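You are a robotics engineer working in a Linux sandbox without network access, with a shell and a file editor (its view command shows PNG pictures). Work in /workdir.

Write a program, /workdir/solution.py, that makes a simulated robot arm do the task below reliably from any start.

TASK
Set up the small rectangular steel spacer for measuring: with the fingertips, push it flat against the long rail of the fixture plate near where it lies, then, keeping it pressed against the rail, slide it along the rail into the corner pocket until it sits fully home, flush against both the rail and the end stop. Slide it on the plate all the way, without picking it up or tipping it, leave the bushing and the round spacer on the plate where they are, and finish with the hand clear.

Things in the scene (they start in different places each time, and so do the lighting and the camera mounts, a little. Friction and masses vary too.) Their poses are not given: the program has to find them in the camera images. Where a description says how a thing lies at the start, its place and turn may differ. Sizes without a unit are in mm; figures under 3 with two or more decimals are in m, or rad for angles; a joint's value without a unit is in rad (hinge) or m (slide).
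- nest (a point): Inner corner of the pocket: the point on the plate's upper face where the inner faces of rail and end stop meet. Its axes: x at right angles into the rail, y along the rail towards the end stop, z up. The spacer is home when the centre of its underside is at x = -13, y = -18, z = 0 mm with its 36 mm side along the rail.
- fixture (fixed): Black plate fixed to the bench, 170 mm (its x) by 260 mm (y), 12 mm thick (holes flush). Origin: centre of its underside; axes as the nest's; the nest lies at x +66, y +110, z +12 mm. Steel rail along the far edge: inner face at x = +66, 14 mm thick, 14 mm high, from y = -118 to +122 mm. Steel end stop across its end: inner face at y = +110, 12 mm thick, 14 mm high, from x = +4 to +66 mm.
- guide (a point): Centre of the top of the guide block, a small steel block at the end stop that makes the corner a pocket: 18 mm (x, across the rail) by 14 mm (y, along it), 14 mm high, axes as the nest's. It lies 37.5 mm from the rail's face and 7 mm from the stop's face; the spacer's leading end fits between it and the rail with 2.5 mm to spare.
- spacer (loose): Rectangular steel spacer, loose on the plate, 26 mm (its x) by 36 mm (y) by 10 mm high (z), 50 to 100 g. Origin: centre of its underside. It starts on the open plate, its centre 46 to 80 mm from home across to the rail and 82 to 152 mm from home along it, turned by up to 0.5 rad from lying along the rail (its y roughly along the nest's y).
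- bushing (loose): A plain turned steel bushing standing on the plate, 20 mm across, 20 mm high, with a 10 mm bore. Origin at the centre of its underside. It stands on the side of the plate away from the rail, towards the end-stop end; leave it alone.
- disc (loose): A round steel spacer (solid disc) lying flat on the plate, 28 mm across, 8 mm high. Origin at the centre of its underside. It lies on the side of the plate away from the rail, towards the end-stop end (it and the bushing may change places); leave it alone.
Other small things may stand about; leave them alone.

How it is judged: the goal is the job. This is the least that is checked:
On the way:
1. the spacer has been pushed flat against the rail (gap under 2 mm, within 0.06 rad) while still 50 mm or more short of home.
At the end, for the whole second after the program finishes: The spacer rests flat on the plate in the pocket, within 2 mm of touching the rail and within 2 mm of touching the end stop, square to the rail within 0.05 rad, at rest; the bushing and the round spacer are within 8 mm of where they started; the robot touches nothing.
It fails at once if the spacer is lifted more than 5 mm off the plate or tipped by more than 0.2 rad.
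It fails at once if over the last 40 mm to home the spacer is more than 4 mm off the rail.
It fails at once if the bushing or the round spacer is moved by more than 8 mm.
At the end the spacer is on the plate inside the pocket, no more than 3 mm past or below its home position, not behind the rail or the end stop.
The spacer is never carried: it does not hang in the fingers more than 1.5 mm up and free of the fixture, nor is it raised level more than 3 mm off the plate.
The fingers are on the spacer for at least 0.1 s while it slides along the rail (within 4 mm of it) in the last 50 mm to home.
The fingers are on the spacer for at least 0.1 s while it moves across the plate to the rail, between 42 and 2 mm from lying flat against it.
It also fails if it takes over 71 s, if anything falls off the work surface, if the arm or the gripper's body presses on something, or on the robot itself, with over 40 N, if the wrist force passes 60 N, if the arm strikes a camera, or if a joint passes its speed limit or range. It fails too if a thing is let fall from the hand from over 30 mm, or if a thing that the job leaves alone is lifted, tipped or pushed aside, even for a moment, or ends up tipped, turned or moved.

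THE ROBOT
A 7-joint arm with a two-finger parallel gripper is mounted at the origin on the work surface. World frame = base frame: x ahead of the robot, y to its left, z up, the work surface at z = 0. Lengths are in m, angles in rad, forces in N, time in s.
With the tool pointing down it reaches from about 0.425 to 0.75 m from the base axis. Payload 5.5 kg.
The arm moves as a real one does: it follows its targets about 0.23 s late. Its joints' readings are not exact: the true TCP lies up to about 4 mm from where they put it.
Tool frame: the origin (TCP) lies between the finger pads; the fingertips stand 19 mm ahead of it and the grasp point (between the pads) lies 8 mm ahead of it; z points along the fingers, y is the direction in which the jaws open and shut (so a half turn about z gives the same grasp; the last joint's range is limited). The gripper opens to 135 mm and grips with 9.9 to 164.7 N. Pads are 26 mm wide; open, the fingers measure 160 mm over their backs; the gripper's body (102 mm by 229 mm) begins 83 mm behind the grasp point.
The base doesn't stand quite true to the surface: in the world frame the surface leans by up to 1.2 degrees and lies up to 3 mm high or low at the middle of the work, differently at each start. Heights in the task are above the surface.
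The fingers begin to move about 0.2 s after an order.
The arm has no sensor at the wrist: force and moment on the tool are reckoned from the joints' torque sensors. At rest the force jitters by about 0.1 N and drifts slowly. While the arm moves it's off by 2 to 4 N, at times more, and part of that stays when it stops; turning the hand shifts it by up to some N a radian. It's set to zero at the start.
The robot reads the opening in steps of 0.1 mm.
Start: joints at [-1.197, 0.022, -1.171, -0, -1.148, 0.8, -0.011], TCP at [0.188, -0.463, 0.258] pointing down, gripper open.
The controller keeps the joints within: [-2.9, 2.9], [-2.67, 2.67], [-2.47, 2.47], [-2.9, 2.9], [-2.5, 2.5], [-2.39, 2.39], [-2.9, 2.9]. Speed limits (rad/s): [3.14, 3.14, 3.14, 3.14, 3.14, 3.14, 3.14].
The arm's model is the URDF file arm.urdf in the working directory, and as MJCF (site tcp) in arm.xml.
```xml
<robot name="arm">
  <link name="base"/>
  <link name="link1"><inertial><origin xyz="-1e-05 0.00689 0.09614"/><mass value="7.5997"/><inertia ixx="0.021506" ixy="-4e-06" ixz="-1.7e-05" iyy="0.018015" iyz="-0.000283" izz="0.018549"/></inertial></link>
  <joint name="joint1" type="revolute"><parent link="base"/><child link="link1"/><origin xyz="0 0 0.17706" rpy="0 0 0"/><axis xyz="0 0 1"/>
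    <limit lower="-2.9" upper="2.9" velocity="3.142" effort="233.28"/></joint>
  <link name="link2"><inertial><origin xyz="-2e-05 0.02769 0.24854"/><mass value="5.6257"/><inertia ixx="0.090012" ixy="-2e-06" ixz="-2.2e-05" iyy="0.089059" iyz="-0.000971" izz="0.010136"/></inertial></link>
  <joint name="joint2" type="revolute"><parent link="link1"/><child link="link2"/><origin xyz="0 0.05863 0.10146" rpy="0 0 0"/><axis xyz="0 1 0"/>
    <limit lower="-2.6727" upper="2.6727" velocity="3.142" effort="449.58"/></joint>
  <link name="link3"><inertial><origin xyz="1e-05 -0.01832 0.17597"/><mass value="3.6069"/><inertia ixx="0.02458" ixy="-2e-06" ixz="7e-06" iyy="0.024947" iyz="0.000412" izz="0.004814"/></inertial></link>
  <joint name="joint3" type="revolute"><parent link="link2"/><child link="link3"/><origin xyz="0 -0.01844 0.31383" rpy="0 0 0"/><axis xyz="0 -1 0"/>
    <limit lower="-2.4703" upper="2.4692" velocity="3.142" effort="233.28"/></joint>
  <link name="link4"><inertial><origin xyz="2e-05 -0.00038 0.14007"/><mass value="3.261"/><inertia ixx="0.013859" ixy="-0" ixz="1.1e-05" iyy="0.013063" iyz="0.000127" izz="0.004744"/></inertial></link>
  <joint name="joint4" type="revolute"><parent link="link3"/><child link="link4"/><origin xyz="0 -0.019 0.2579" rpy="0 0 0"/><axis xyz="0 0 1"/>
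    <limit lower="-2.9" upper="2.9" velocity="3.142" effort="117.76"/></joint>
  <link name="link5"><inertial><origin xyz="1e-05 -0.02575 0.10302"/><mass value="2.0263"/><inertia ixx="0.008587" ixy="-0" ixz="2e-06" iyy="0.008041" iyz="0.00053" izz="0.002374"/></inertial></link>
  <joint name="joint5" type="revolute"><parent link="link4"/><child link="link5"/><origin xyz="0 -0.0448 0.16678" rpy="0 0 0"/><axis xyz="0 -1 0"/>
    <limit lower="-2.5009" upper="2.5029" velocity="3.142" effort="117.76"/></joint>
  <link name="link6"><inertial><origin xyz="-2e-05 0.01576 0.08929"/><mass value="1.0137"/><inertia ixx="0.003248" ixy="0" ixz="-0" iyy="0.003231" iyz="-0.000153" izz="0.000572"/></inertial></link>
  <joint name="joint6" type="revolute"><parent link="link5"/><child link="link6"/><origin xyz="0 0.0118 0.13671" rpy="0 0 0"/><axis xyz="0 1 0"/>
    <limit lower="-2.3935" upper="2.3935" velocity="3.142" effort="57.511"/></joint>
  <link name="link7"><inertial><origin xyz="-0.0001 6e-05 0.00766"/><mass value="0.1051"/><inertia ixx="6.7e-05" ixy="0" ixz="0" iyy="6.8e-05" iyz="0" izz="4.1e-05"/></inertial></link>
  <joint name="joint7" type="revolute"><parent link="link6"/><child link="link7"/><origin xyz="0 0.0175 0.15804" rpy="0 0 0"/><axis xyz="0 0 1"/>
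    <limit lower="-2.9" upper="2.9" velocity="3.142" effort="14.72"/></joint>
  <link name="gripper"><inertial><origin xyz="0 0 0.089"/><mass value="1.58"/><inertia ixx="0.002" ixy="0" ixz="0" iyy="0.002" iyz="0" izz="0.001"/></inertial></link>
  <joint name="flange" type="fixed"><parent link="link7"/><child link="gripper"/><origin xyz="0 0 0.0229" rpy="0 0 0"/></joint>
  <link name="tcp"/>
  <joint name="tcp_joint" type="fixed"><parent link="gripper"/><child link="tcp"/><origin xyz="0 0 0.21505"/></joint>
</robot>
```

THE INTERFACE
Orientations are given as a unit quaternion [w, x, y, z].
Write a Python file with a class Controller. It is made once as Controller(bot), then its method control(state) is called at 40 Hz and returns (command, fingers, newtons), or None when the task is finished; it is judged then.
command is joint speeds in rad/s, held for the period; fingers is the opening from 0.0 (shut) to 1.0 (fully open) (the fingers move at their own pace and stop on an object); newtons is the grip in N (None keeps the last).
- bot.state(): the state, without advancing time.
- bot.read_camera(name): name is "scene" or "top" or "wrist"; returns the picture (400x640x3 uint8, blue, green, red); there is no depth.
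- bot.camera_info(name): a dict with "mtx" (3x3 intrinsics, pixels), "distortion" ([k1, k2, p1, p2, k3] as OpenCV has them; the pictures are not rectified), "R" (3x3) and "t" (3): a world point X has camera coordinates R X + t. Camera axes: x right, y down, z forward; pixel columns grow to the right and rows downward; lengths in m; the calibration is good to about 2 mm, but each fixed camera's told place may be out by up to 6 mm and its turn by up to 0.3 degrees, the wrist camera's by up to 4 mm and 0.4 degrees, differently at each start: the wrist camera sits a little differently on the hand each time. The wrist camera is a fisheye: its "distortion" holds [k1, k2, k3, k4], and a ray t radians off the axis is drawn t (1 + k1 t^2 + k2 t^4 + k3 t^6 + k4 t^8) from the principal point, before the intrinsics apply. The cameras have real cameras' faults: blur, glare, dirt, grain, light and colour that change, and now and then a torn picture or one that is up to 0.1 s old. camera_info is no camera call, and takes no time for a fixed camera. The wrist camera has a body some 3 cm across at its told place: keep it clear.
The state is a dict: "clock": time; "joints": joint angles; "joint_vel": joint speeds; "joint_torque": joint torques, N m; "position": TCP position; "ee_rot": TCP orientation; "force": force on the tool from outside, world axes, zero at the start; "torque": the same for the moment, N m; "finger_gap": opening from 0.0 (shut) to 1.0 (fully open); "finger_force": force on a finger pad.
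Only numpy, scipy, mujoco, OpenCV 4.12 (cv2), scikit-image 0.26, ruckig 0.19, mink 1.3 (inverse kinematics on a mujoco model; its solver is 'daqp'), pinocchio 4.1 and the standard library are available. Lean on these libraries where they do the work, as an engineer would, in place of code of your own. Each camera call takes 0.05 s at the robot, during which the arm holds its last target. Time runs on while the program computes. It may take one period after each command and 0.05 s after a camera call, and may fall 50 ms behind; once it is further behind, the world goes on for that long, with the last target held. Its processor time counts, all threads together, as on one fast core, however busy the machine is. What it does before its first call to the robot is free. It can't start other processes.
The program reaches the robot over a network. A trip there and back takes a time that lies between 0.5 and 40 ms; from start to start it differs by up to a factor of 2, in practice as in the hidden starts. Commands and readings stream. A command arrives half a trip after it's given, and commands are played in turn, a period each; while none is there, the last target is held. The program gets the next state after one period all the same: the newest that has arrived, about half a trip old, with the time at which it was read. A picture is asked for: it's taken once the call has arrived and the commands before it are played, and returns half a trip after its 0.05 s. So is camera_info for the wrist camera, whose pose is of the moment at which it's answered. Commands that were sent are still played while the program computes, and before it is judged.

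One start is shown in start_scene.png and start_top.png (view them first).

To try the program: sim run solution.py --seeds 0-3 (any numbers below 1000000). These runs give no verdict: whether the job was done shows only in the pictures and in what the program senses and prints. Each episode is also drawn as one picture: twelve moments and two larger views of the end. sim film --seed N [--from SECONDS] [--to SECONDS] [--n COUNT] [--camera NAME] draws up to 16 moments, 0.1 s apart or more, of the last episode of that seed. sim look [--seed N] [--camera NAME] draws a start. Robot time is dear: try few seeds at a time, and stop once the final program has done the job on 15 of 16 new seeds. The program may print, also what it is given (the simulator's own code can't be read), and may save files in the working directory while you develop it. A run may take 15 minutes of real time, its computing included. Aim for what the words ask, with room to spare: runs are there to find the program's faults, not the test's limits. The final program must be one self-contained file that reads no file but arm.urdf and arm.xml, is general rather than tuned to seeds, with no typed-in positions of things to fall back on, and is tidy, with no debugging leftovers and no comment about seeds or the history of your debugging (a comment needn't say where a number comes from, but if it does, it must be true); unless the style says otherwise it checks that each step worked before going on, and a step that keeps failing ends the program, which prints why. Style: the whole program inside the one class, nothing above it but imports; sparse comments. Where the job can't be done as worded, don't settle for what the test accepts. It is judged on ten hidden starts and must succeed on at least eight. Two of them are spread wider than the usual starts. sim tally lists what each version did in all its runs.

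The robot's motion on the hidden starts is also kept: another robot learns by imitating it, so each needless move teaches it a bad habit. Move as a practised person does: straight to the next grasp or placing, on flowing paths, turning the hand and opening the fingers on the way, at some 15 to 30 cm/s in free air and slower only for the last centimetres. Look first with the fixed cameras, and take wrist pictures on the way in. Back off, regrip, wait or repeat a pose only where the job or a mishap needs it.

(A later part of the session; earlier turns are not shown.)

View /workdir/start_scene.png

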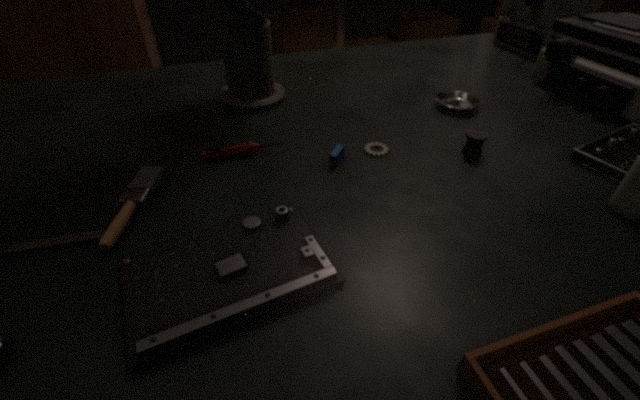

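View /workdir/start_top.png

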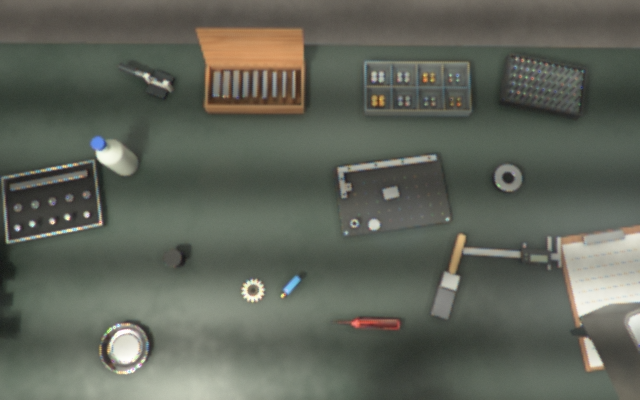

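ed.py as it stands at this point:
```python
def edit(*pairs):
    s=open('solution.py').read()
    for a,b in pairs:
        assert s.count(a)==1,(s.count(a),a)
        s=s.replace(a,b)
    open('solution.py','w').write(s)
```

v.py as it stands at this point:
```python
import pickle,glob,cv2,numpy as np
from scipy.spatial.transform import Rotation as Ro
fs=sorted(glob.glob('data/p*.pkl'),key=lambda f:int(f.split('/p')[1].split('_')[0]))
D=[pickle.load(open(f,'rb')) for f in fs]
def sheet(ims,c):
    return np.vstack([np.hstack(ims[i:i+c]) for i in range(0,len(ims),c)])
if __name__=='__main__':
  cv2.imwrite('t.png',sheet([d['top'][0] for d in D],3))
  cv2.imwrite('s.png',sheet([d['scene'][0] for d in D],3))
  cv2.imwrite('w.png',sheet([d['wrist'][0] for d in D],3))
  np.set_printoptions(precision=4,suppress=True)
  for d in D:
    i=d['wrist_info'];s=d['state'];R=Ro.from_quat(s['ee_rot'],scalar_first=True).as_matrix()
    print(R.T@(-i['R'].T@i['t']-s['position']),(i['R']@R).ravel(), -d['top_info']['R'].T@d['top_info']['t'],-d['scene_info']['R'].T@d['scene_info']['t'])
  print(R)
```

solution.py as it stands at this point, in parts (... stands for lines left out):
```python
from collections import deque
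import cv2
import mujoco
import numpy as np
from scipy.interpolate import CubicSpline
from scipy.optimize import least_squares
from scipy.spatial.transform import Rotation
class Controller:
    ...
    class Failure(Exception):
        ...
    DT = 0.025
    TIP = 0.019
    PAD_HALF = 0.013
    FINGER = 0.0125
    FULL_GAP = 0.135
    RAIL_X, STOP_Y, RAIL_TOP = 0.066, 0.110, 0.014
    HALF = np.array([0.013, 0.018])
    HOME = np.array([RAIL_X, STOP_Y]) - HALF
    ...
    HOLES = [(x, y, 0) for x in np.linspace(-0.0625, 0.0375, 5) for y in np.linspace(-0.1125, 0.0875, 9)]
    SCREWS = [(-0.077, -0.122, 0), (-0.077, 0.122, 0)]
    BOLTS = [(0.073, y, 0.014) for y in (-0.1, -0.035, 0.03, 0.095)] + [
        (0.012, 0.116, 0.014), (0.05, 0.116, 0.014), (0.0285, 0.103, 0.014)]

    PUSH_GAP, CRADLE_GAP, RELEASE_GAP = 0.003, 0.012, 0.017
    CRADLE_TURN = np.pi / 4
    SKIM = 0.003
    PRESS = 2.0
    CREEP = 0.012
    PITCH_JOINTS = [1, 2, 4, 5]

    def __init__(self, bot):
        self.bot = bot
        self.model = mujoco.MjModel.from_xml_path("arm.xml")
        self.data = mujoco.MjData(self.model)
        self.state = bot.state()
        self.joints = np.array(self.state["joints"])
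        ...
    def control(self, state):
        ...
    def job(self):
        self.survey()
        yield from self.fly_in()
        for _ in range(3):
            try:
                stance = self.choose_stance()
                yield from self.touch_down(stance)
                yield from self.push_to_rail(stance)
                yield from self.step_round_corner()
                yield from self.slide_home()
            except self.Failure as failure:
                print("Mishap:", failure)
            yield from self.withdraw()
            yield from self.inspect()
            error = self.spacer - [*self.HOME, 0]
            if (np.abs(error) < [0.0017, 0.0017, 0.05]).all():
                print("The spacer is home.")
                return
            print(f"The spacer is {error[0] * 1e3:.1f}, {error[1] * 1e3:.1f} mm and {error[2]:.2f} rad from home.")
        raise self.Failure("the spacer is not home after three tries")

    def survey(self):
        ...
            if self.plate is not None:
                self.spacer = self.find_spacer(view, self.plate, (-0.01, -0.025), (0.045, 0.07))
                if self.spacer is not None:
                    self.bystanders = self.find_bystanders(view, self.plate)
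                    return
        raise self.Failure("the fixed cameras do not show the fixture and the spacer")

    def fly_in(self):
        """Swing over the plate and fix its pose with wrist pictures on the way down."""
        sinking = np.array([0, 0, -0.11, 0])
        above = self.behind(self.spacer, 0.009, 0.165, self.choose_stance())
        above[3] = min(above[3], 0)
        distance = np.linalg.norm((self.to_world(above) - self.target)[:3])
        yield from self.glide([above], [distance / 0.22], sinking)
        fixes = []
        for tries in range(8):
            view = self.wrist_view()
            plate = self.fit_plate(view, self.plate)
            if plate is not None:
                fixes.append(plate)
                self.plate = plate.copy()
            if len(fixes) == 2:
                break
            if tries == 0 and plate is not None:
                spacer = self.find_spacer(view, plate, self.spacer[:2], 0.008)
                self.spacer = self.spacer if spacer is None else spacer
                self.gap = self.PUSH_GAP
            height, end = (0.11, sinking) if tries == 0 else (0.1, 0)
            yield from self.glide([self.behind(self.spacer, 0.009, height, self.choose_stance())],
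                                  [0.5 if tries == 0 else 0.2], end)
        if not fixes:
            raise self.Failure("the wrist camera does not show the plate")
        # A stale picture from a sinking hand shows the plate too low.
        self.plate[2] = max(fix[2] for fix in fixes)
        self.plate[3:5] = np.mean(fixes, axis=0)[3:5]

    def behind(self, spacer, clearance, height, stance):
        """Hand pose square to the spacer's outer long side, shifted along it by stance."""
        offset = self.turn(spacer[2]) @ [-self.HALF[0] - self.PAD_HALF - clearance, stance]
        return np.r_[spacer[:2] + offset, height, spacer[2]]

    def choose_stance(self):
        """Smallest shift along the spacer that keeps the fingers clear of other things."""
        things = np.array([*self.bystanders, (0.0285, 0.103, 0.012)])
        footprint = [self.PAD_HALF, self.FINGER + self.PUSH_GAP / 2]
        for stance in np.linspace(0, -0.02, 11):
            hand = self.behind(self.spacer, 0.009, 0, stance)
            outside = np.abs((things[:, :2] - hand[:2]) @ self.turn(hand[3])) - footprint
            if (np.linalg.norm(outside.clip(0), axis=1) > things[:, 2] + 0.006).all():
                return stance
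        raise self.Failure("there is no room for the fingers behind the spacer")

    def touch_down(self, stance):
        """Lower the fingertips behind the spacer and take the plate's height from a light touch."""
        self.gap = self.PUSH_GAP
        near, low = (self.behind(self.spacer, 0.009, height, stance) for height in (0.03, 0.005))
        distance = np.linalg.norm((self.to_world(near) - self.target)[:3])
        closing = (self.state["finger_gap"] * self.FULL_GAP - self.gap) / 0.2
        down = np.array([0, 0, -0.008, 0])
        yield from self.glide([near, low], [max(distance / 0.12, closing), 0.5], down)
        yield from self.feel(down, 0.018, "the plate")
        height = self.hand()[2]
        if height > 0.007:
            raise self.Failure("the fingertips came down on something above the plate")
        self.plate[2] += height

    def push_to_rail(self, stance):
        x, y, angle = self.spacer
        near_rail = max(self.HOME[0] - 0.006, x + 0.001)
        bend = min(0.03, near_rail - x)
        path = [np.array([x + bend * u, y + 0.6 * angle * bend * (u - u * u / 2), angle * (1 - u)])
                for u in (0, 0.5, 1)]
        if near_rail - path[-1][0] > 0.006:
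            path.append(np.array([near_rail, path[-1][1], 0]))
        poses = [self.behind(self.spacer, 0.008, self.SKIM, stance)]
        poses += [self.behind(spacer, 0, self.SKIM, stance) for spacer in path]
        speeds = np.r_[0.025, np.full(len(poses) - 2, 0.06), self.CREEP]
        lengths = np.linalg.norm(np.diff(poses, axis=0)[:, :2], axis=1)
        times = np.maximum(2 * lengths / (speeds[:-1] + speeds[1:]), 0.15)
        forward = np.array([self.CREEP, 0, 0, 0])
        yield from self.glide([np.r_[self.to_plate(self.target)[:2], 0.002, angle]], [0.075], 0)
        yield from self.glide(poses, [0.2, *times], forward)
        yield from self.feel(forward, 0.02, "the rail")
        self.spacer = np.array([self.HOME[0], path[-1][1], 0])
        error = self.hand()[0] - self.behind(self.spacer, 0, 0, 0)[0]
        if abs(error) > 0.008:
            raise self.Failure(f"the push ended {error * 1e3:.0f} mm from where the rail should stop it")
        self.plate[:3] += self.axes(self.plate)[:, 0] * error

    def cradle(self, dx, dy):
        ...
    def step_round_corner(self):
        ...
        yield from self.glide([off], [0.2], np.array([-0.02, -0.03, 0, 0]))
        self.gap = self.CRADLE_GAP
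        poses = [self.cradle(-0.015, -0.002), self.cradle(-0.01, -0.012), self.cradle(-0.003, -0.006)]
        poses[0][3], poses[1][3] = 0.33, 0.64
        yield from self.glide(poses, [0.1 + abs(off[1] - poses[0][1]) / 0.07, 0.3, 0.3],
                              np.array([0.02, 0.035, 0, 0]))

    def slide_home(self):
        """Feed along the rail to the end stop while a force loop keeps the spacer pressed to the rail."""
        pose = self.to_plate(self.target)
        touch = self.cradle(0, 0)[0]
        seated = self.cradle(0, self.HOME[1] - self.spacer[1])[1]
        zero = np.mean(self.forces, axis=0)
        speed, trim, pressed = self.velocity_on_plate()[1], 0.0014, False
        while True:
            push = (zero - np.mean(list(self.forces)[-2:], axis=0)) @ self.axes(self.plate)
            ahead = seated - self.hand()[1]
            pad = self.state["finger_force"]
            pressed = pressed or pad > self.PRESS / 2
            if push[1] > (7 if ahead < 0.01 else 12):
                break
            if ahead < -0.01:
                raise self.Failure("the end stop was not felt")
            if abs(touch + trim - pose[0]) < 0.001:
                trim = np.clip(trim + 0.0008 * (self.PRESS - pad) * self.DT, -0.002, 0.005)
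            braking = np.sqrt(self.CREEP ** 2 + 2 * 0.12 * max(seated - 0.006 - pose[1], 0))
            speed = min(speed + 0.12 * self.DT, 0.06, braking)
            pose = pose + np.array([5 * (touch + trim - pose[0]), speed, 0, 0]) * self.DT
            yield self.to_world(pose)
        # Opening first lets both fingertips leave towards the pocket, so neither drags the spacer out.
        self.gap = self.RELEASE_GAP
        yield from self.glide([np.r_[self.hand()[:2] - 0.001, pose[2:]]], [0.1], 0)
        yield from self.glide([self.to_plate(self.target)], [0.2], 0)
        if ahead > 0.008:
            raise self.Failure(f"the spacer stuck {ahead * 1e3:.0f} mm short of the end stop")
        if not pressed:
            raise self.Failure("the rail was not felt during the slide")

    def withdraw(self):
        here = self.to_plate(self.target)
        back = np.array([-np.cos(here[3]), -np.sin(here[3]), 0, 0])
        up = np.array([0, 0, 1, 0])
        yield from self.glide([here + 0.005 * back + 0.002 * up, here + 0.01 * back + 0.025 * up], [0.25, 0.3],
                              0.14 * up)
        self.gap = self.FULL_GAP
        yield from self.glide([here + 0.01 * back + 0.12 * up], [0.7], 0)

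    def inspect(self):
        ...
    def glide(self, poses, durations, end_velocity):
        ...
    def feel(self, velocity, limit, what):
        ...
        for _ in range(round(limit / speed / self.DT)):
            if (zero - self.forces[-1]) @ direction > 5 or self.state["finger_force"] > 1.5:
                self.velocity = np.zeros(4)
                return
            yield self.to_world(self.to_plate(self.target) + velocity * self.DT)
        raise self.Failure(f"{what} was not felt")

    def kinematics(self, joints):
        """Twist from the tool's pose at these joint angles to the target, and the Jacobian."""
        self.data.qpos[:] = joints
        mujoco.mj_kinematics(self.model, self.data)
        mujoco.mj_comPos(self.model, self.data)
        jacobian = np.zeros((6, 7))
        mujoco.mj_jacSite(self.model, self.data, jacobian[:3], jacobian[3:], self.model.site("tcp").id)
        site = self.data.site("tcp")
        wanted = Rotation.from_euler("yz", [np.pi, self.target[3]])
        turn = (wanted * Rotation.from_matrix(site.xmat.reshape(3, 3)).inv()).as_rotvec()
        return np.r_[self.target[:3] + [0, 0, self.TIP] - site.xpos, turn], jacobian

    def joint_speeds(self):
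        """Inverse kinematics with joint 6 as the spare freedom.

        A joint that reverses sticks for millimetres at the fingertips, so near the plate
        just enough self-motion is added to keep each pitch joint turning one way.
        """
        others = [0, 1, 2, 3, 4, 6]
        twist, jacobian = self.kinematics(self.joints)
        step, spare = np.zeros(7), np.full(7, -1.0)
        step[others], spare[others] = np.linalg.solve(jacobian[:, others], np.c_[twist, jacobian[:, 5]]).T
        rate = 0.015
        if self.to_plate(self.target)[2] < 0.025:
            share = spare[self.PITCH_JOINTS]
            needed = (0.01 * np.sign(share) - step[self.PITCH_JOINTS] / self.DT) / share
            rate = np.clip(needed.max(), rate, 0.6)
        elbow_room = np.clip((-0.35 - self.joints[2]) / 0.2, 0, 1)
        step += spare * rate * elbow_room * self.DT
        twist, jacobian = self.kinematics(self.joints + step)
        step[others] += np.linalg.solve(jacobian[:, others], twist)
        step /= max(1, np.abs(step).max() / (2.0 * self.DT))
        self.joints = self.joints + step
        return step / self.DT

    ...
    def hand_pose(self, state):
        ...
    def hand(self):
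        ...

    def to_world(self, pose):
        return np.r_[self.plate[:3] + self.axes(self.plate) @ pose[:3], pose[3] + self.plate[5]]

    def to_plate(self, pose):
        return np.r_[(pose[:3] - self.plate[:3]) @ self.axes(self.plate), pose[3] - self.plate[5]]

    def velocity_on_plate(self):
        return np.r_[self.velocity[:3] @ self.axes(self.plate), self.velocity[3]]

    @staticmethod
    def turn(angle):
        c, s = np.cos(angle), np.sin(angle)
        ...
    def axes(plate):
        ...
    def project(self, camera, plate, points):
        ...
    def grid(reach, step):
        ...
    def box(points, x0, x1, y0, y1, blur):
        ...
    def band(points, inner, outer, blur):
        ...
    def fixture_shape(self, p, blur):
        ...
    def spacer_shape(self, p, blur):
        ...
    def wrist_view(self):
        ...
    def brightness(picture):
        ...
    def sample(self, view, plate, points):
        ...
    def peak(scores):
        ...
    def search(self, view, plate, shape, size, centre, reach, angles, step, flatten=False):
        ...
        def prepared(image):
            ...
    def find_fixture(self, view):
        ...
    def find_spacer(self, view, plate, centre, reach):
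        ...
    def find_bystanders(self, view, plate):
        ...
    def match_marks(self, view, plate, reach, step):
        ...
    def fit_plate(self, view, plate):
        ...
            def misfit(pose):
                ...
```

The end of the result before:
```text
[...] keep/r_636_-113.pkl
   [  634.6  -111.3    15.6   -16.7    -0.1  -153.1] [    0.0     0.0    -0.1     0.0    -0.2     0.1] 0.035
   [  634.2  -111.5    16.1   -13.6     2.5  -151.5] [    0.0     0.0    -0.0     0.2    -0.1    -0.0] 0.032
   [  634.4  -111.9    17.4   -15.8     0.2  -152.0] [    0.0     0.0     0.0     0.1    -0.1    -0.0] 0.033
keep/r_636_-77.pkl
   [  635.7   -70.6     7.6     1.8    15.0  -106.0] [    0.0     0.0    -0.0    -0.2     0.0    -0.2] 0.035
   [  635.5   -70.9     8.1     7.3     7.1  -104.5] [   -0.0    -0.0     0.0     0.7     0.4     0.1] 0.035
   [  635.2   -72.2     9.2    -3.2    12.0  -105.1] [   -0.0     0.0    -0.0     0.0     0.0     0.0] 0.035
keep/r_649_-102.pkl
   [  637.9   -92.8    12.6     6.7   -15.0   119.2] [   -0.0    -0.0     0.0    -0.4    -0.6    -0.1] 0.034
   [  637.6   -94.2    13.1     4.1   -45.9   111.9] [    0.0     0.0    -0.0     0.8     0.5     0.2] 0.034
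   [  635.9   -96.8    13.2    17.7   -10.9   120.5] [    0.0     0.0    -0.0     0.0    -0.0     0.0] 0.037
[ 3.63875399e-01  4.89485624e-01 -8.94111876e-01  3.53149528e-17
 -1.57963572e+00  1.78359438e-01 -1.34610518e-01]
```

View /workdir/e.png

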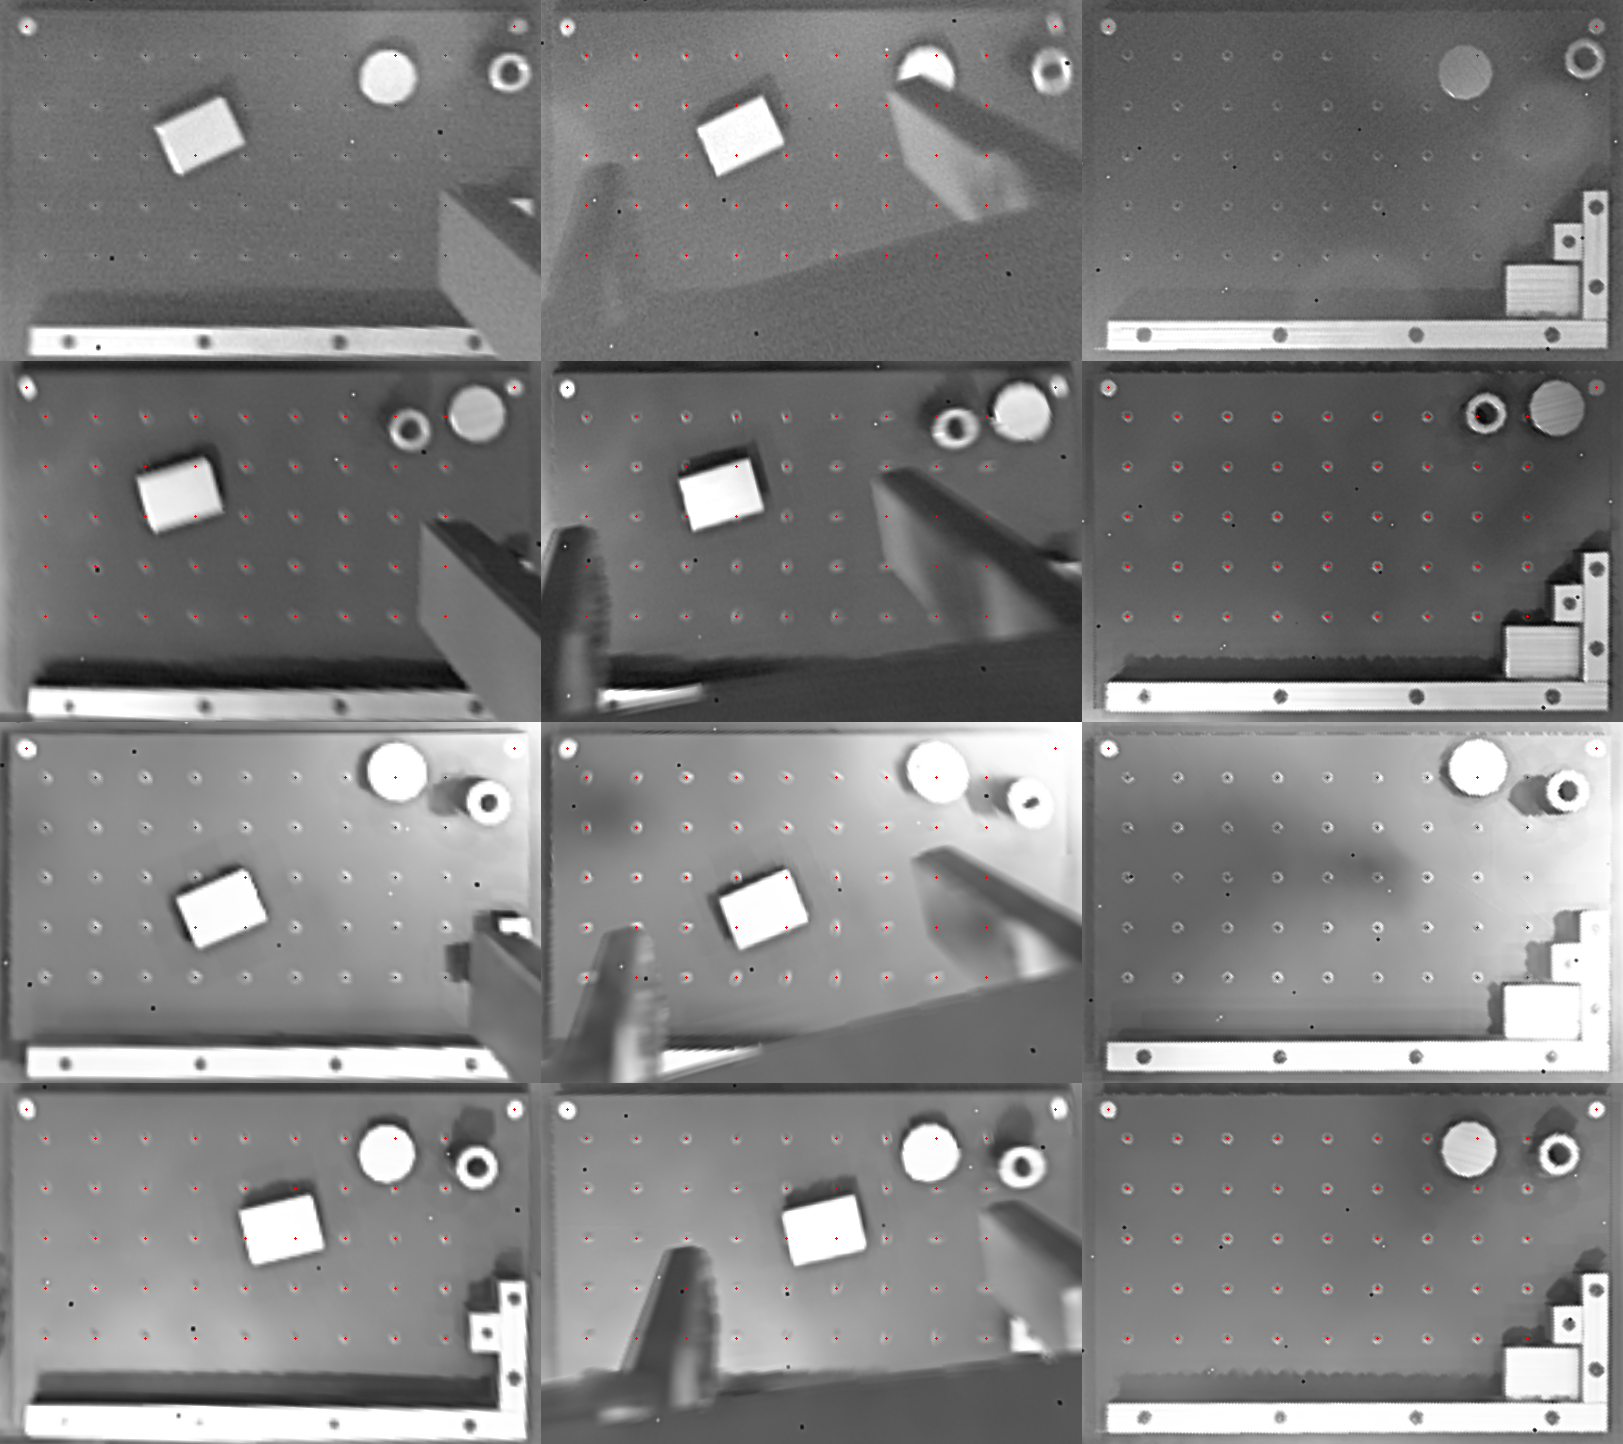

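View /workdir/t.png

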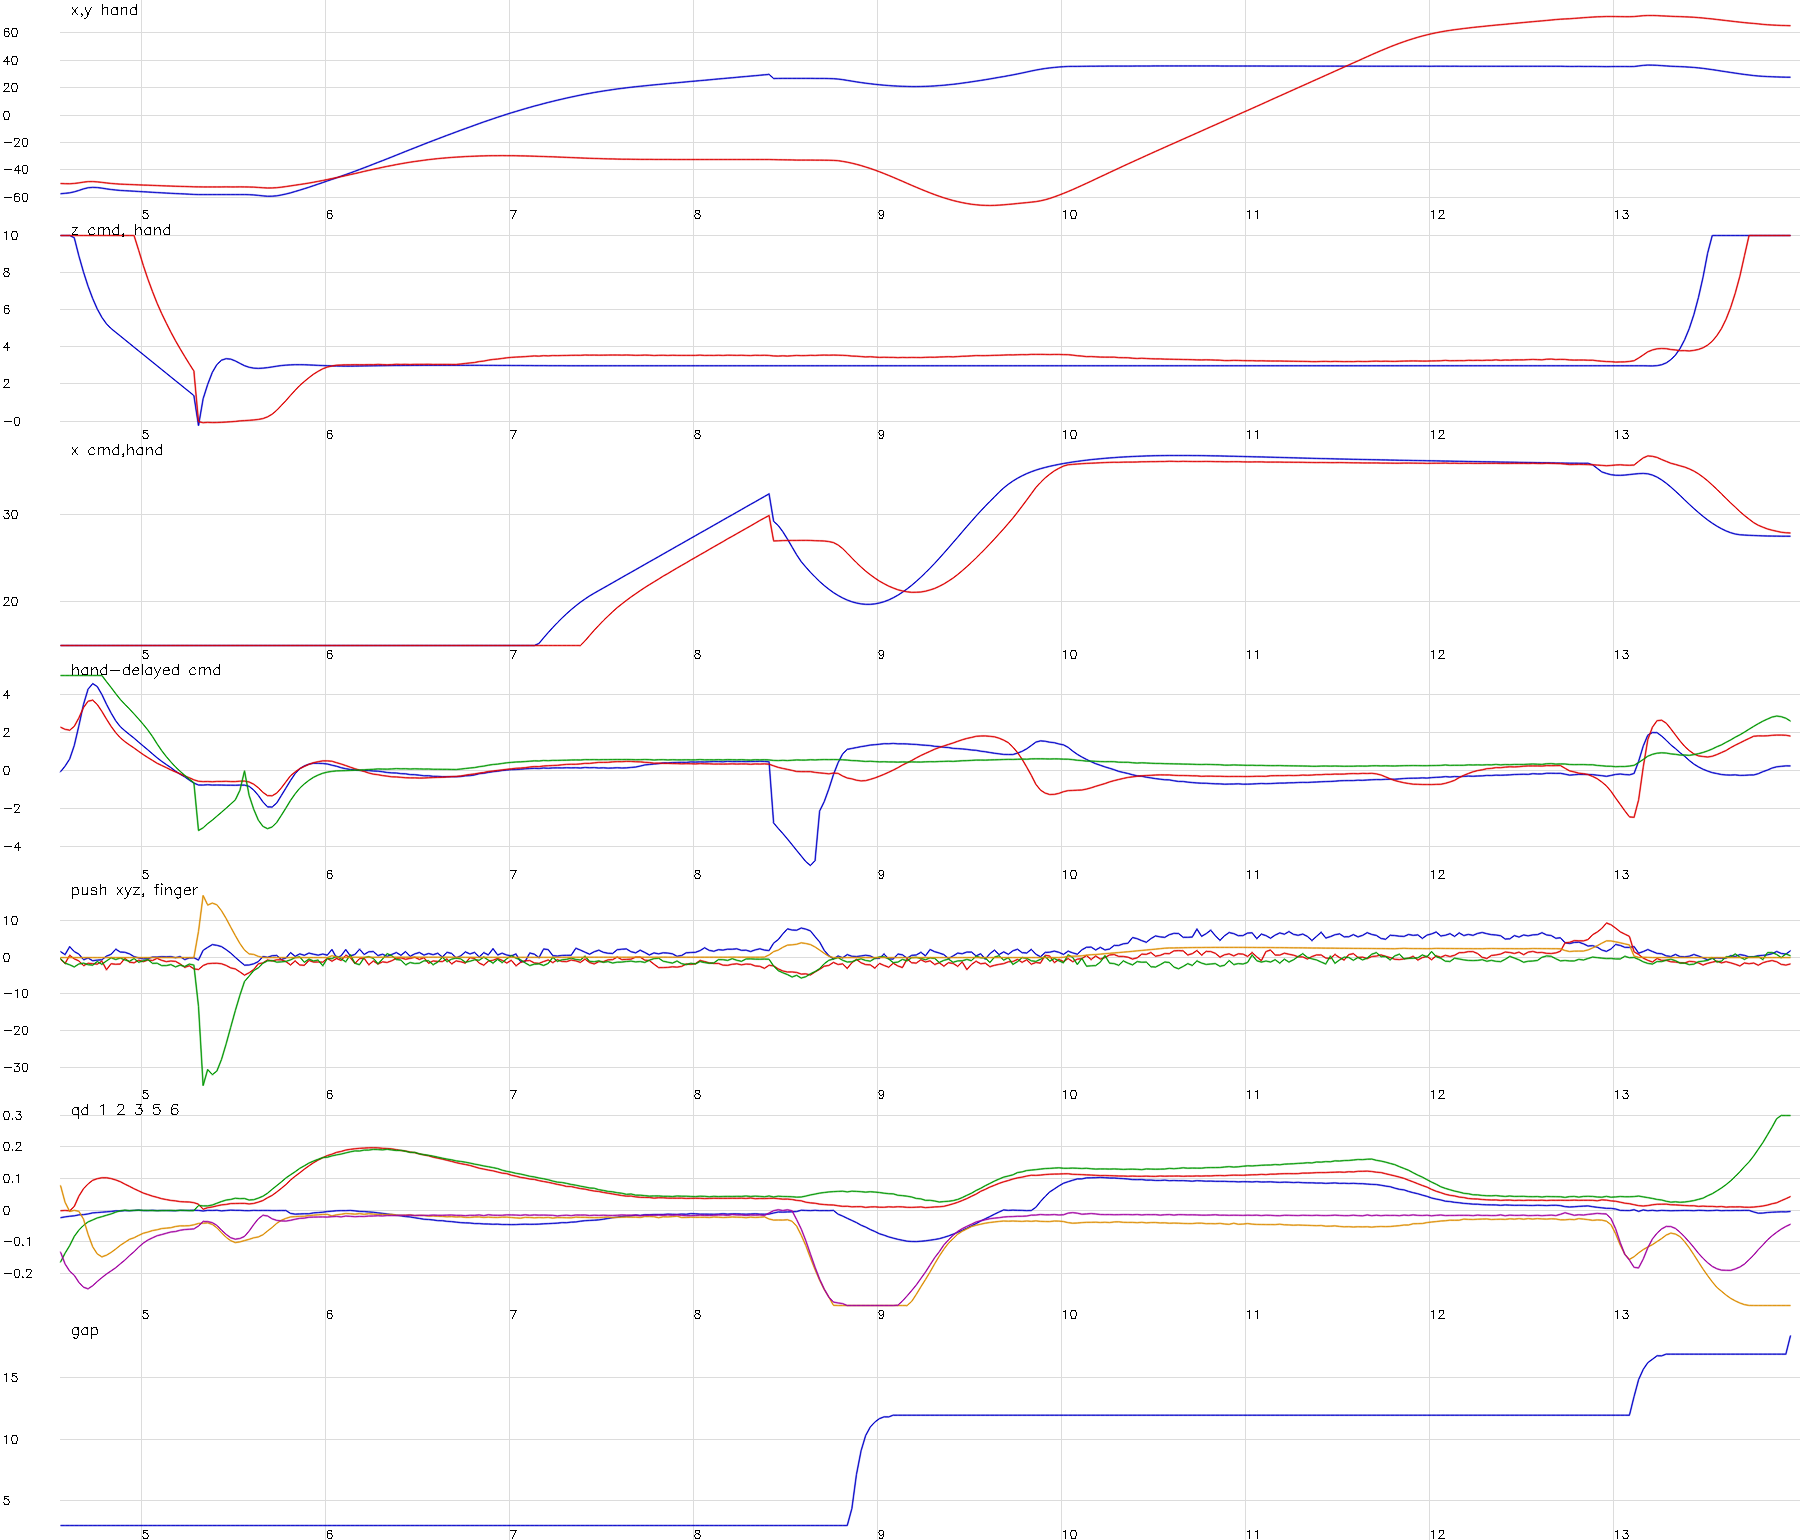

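```bash
cd /workdir; python3 - <<'E'
from ed import edit
s=open('solution.py').read()
cut=lambda a,b:s[s.index(a):s.index(b)]
edit((cut('    def fly_in','    def behind'),'''    def fly_in(self):
        """Swing over the plate, then fix its pose with wrist pictures while sinking without turning."""
        sinking = np.array([0, 0, -0.11, 0])
        above = self.behind(self.spacer, self.STANDOFF, 0.195, self.choose_stance())
        above[3] = min(above[3], 0)
        yield from self.glide([above], [self.distance(above) / 0.22], 0.8 * sinking)
        fixes = []
        for attempt in range(8):
            here = self.to_plate(self.target)
            yield from self.glide([here + 0.35 * sinking * (attempt < 3)], [0.35], sinking * (attempt < 2))
            view = self.wrist_view()
            plate = self.fit_plate(view, self.plate)
            if plate is None:
                continue
            fixes.append(plate)
            if len(fixes) == 2:
                break
            spacer = self.find_spacer(view, plate, self.spacer[:2], 0.006)
            if spacer is not None:
                self.spacer = spacer
            self.gap = self.PUSH_GAP
        if not fixes:
            raise self.Failure("the wrist camera does not show the plate")
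        # A stale picture from a sinking hand shows the plate too low.
        self.plate = np.mean(fixes, axis=0)
        self.plate[2] = max(fix[2] for fix in fixes)

'''),
(cut('        near, low = (self','        height = self.hand()[2]'),'''        near = self.behind(self.spacer, self.STANDOFF, 0.028, stance)
        closing = (self.state["finger_gap"] * self.FULL_GAP - self.gap) / 0.2
        yield from self.glide([near], [max(self.distance(near) / 0.12, closing)], np.array([0, 0, -0.08, 0]))
        yield from self.feel(np.array([0, 0, -1, 0]), near[2], 0.007, "the plate")
'''),
(cut('    def feel','    def kinematics'),'''    def feel(self, direction, expected, creep, what):
        """Move until something pushes back, slowing to a creep shortly before it is expected."""
        outward = self.axes(self.plate) @ direction[:3]
        while expected > -0.013:
            felt = (np.median(self.forces, axis=0) - self.forces[-1]) @ outward
            if felt > 6 or self.state["finger_force"] > 1.5:
                self.velocity = np.zeros(4)
                return
            step = self.approach_speed(expected, creep) * self.DT
            expected -= step
            yield self.to_world(self.to_plate(self.target) + direction * step)
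        raise self.Failure(f"{what} was not felt")

    @staticmethod
    def approach_speed(distance, creep):
        return creep + 3.2 * max(distance - 0.005, 0)

'''),
("max(self.HOME[0] - 0.006, x + 0.001)","max(self.HOME[0] - 0.016, x + 0.003)"),
("        speeds = np.r_[0.025, np.full(len(poses) - 2, 0.06), self.CREEP]\n","        left = self.HOME[0] - path[-1][0]\n        speeds = np.r_[0.025, np.full(len(poses) - 2, 0.06), self.approach_speed(left, self.CREEP)]\n"),
("np.array([self.CREEP, 0, 0, 0])","np.array([1, 0, 0, 0])"),
("[0.2, *times], forward)","[0.2, *times], speeds[-1] * forward)"),
("self.feel(forward, 0.02,","self.feel(forward, left, self.CREEP,"),
("self.behind(self.spacer, 0.008, self.SKIM","self.behind(self.spacer, self.STANDOFF - 0.001, self.SKIM"),
("self.behind(self.spacer, 0.009, 0, stance)","self.behind(self.spacer, self.STANDOFF, 0, stance)"),
("    SKIM = 0.003\n","    SKIM, STANDOFF = 0.003, 0.01\n"),
(cut('        zero = np.mean(self.forces','            if ahead < -0.01'),'''        zero = np.mean(self.forces, axis=0)
        speed, trim, pressed = self.velocity_on_plate()[1], 0.0014, False
        trail = deque([np.inf], maxlen=5)
        while True:
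            resistance = (zero - np.mean(list(self.forces)[-2:], axis=0)) @ self.axes(self.plate)[:, 1]
            ahead, pad = seated - self.hand()[1], self.state["finger_force"]
            trail.append(ahead)
            pressed = pressed or pad > self.PRESS / 2
            if resistance > (5 if trail[0] - ahead < 0.0004 else 14):
                break
'''),
("            braking = np.sqrt(self.CREEP ** 2 + 2 * 0.12 * max(seated - 0.006 - pose[1], 0))\n",""),
("0.06, braking)","0.07, self.approach_speed(seated - pose[1], self.CREEP))"),
("here + 0.01 * back + 0.12 * up","here + 0.02 * back + 0.12 * up"),
(cut('        rate = 0.015','        twist, jacobian = self.kinematics(self.joints + step)'),'''        height = self.to_plate(self.target)[2]
        if height < 0.025:
            pitch, way, least = [1, 2, 4, 5], np.array([1, 1, -1, -1]), np.array([0.01, 0.02, 0.02, 0.015])
            needed = (least - way * step[pitch] / self.DT) / np.maximum(way * spare[pitch], 0.1)
            elbow_room = np.clip((-0.35 - self.joints[2]) / 0.2, 0, 1)
            rate = min(needed.max(), 0.6) * elbow_room
        else:
            reach = np.clip(np.hypot(*self.target[:2]) - 0.52, 0, 0.17)
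            limit = min(6 * np.linalg.norm(self.velocity[:3]), 0.8)
            rate = np.clip(4 * (self.joints[5] - (0.75 + 1.8 * reach + 1.5 * height)), -limit, limit)
        step += spare * rate * self.DT
'''),
("one way.\n","one way.\n        In free air the posture is restored.\n"),
("    PITCH_JOINTS = [1, 2, 4, 5]\n",""),
("    def velocity_on_plate","    def distance(self, pose):\n        return np.linalg.norm((self.to_world(pose) - self.target)[:3])\n\n    def velocity_on_plate"),
)
E
cat > kin.py <<'E'
import numpy as np,mujoco,itertools,io,contextlib
from scipy.spatial.transform import Rotation as Ro
from solution import Controller
m=mujoco.MjModel.from_xml_path('arm.xml'); d=mujoco.MjData(m)
def run(plate,sp):
    q=np.array([-1.197,.022,-1.171,0,-1.148,.8,-.011])
    def state(q,F=np.zeros(3),ff=0,g=1):
        d.qpos[:]=q; mujoco.mj_kinematics(m,d)
        return dict(clock=0,joints=q,position=d.site_xpos[0].copy(),ee_rot=Ro.from_matrix(d.site_xmat[0].reshape(3,3)).as_quat(scalar_first=True),force=F,finger_force=ff,finger_gap=g)
    class B:
        def state(s): return state(q)
    class C(Controller):
        def survey(s): s.plate=plate.copy(); s.spacer=sp.copy()
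        def wrist_view(s): return None
        def fit_plate(s,v,p): return plate.copy()
        def find_spacer(s,v,p,c,r): return sp.copy() if np.isscalar(r) else np.r_[s.HOME,0]
    c=C(B()); Q=[q]*4; qf=q.copy(); st=state(q); H=[];V=[]
    for i in range(2000):
        o=c.control(st)
        if o is None: break
        V.append(o[0]);Q.append(Q[-1]+o[0]*.025); qf=qf+(Q[-4]-qf)*.16; st=state(qf,g=o[1]); h=c.to_plate(c.hand_pose(st)); H.append(h)
        g=c.steps.gi_yieldfrom.__name__
        if g=='touch_down' and h[2]<0 or g=='push_to_rail' and h[0]>.027: st['finger_force']=3
        if g=='slide_home':
            st['finger_force']=2
            if h[1]>.069: st['force']=-20*c.axes(plate)[:,1]
    return np.array(Q),np.array(V),np.array(H)
if __name__=='__main__':
  for x,y,a in itertools.product((.42,.55,.68),(-.22,.22),(-.45,.45)):
    for sp in ([-.035,-.07,.65],[.015,.02,-.65]):
        f=io.StringIO()
        with contextlib.redirect_stdout(f): Q,V,H=run(np.array([x,y,.012,0,0,a]),np.array(sp))
        print(x,y,a,'T%.1f q3max %.2f q5 %.2f..%.2f q6 %.2f..%.2f q7 %.2f vmax %.2f'%(len(V)/40,Q[:,2].max(),Q[:,4].min(),Q[:,4].max(),Q[:,5].min(),Q[:,5].max(),abs(Q[:,6]).max(),abs(V).max()),f.getvalue().strip())
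E
python3 kin.py
cat > ts.py <<'E'
import pickle,glob,numpy as np
from solution import Controller
from v import D
class C(Controller):
    def search(s,*a,**k):
        r=Controller.search(s,*a,**k); s.sc.append(round(r[0],2)); return r
c=C.__new__(C)
for d in D:
    o=[]
    for n in('top','scene'):
        c.sc=[];v=(c.brightness(d[n][0]),d[n+'_info']); p=c.find_fixture(v); s=None if p is None else c.find_spacer(v,p,(-.01,-.025),(.045,.07))
        if p is not None: c.find_bystanders(v,p)
        o+=[c.sc,None if p is None else (p[[0,1,5]]*1e3).astype(int),None if s is None else (s*1e3).astype(int)]
    print(*o)
E
python3 ts.py
```

```text
0.42 -0.22 -0.45 T13.3 q3max -1.17 q5 -1.35..-0.67 q6 0.21..1.07 q7 1.01 vmax 1.60 The spacer is home.
0.42 -0.22 -0.45 T11.9 q3max -1.17 q5 -1.23..-0.65 q6 0.32..1.09 q7 0.85 vmax 2.00 The spacer is home.
0.42 -0.22 0.45 T13.4 q3max -1.05 q5 -2.45..-0.63 q6 -0.96..1.07 q7 1.81 vmax 1.59 The spacer is home.
0.42 -0.22 0.45 T11.8 q3max -1.17 q5 -1.62..-0.67 q6 -0.06..1.08 q7 1.69 vmax 1.96 The spacer is home.
0.42 0.22 -0.45 T15.2 q3max -1.17 q5 -1.54..-0.74 q6 0.06..1.11 q7 0.95 vmax 1.47 The spacer is home.
0.42 0.22 -0.45 T13.7 q3max -1.17 q5 -1.52..-0.64 q6 0.08..1.12 q7 1.66 vmax 2.00 The spacer is home.
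0.42 0.22 0.45 T15.1 q3max -1.17 q5 -1.32..-0.68 q6 0.24..1.11 q7 0.95 vmax 1.60 The spacer is home.
0.42 0.22 0.45 T13.6 q3max -1.17 q5 -1.23..-0.65 q6 0.32..1.12 q7 0.79 vmax 2.00 The spacer is home.
0.55 -0.22 -0.45 T13.8 q3max -0.98 q5 -1.28..-0.61 q6 0.36..1.08 q7 0.88 vmax 1.57 The spacer is home.
0.55 -0.22 -0.45 T12.4 q3max -1.06 q5 -1.15..-0.50 q6 0.46..1.16 q7 0.80 vmax 2.00 The spacer is home.
0.55 -0.22 0.45 T13.9 q3max -0.77 q5 -2.04..-0.42 q6 -0.34..1.23 q7 1.68 vmax 1.58 The spacer is home.
0.55 -0.22 0.45 T12.2 q3max -1.08 q5 -1.53..-0.56 q6 0.10..1.11 q7 1.60 vmax 1.96 The spacer is home.
0.55 0.22 -0.45 T15.4 q3max -0.63 q5 -1.57..-0.64 q6 0.19..1.12 q7 0.85 vmax 1.49 The spacer is home.
0.55 0.22 -0.45 T13.9 q3max -0.74 q5 -1.43..-0.44 q6 0.29..1.22 q7 1.55 vmax 2.00 The spacer is home.
0.55 0.22 0.45 T15.3 q3max -0.98 q5 -1.33..-0.58 q6 0.31..1.12 q7 1.01 vmax 1.58 The spacer is home.
0.55 0.22 0.45 T13.8 q3max -1.10 q5 -1.15..-0.51 q6 0.46..1.15 q7 0.88 vmax 2.00 The spacer is home.
0.68 -0.22 -0.45 T14.3 q3max -0.36 q5 -1.16..-0.39 q6 0.66..1.26 q7 0.79 vmax 1.55 The spacer is home.
0.68 -0.22 -0.45 T12.9 q3max -0.42 q5 -1.15..-0.35 q6 0.69..1.36 q7 0.86 vmax 2.00 The spacer is home.
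0.68 -0.22 0.45 T14.5 q3max 0.05 q5 -1.56..-0.40 q6 0.28..1.37 q7 1.61 vmax 2.00 The spacer is home.
0.68 -0.22 0.45 T12.7 q3max -0.51 q5 -1.43..-0.35 q6 0.35..1.32 q7 1.54 vmax 1.96 The spacer is home.
0.68 0.22 -0.45 T50.0 q3max -0.07 q5 -1.43..-0.36 q6 0.47..1.20 q7 0.79 vmax 2.00 
0.68 0.22 -0.45 T50.0 q3max -0.07 q5 -1.31..-0.22 q6 0.58..1.38 q7 1.48 vmax 2.00 
0.68 0.22 0.45 T15.7 q3max -0.42 q5 -1.23..-0.35 q6 0.58..1.32 q7 1.05 vmax 1.56 The spacer is home.
0.68 0.22 0.45 T14.1 q3max -0.56 q5 -1.15..-0.34 q6 0.67..1.36 q7 0.94 vmax 2.00 The spacer is home.
[0.66, 0.66, 0.96, 0.95, 0.93, 0.82] [ 534  -24 -289] [  0   5 214] [0.67, 0.66, 0.83, 0.83, 0.89, 0.81] [ 522  -22 -279] [ -2   2 214]
[0.72, 0.72, 0.97, 0.96, 0.96, 0.84] [527 -70 -29] [  -6    0 -115] [0.65, 0.67, 0.89, 0.89, 0.92, 0.67] [539 -82 -19] [  -8    0 -145]
[0.63, 0.61, 0.94, 0.94, 0.94, 0.79] [459  30 200] [-10 -11  39] [0.57, 0.56, 0.79, 0.8, 0.71, 0.65] [455  31 200] [ -8 -12  39]
[0.7, 0.73, 0.96, 0.96, 0.95, 0.88] [ 549  -77 -259] [  -6  -34 -330] [0.65, 0.68, 0.85, 0.85, 0.92, 0.79] [ 548  -75 -249] [  -9  -36 -330]
[0.6, 0.61, 0.94, 0.94, 0.94, 0.82] [589  21  50] [ -24  -29 -345] [0.61, 0.62, 0.91, 0.92, 0.81, 0.67] [589  23  50] [ -22  -29 -330]
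[0.61, 0.61, 0.95, 0.96, 0.95, 0.82] [615 146 120] [  1 -31   0] [0.54, 0.58, 0.77, 0.79, 0.86, 0.69] [616 149 140] [  0 -34 -40]
[0.66, 0.66, 0.95, 0.95, 0.95, 0.83] [509  50 200] [  6  -1 229] [0.65, 0.63, 0.91, 0.91, 0.87, 0.78] [510  55 210] [  4  -2 214]
[0.58, 0.58, 0.91, 0.91, 0.95, 0.77] [ 573  163 -169] [-16   0 314] [0.55, 0.54, 0.81, 0.82, 0.81, 0.63] [ 570  170 -159] [-19  -1 314]
[0.69, 0.68, 0.96, 0.96, 0.9, 0.87] [527  95 170] [   2  -33 -115] [0.51, 0.51, 0.85, 0.85, 0.87, 0.77] [537  90 170] [   1  -27 -130]
[0.61, 0.63, 0.94, 0.94, 0.89, 0.83] [613 -18 170] [ -2   5 414] [0.6, 0.62, 0.86, 0.87, 0.82, 0.75] [605 -19 170] [ -3   6 399]
[0.55, 0.55, 0.92, 0.93, 0.95, 0.85] [485  20 -79] [ -11    4 -170] [0.59, 0.6, 0.85, 0.85, 0.9, 0.76] [494  15 -89] [ -10    5 -155]
[0.69, 0.71, 0.96, 0.97, 0.95, 0.85] [ 576  -74 -219] [ -9 -50 329] [0.69, 0.7, 0.8, 0.82, 0.92, 0.83] [ 579  -70 -199] [-11 -49 329]
```

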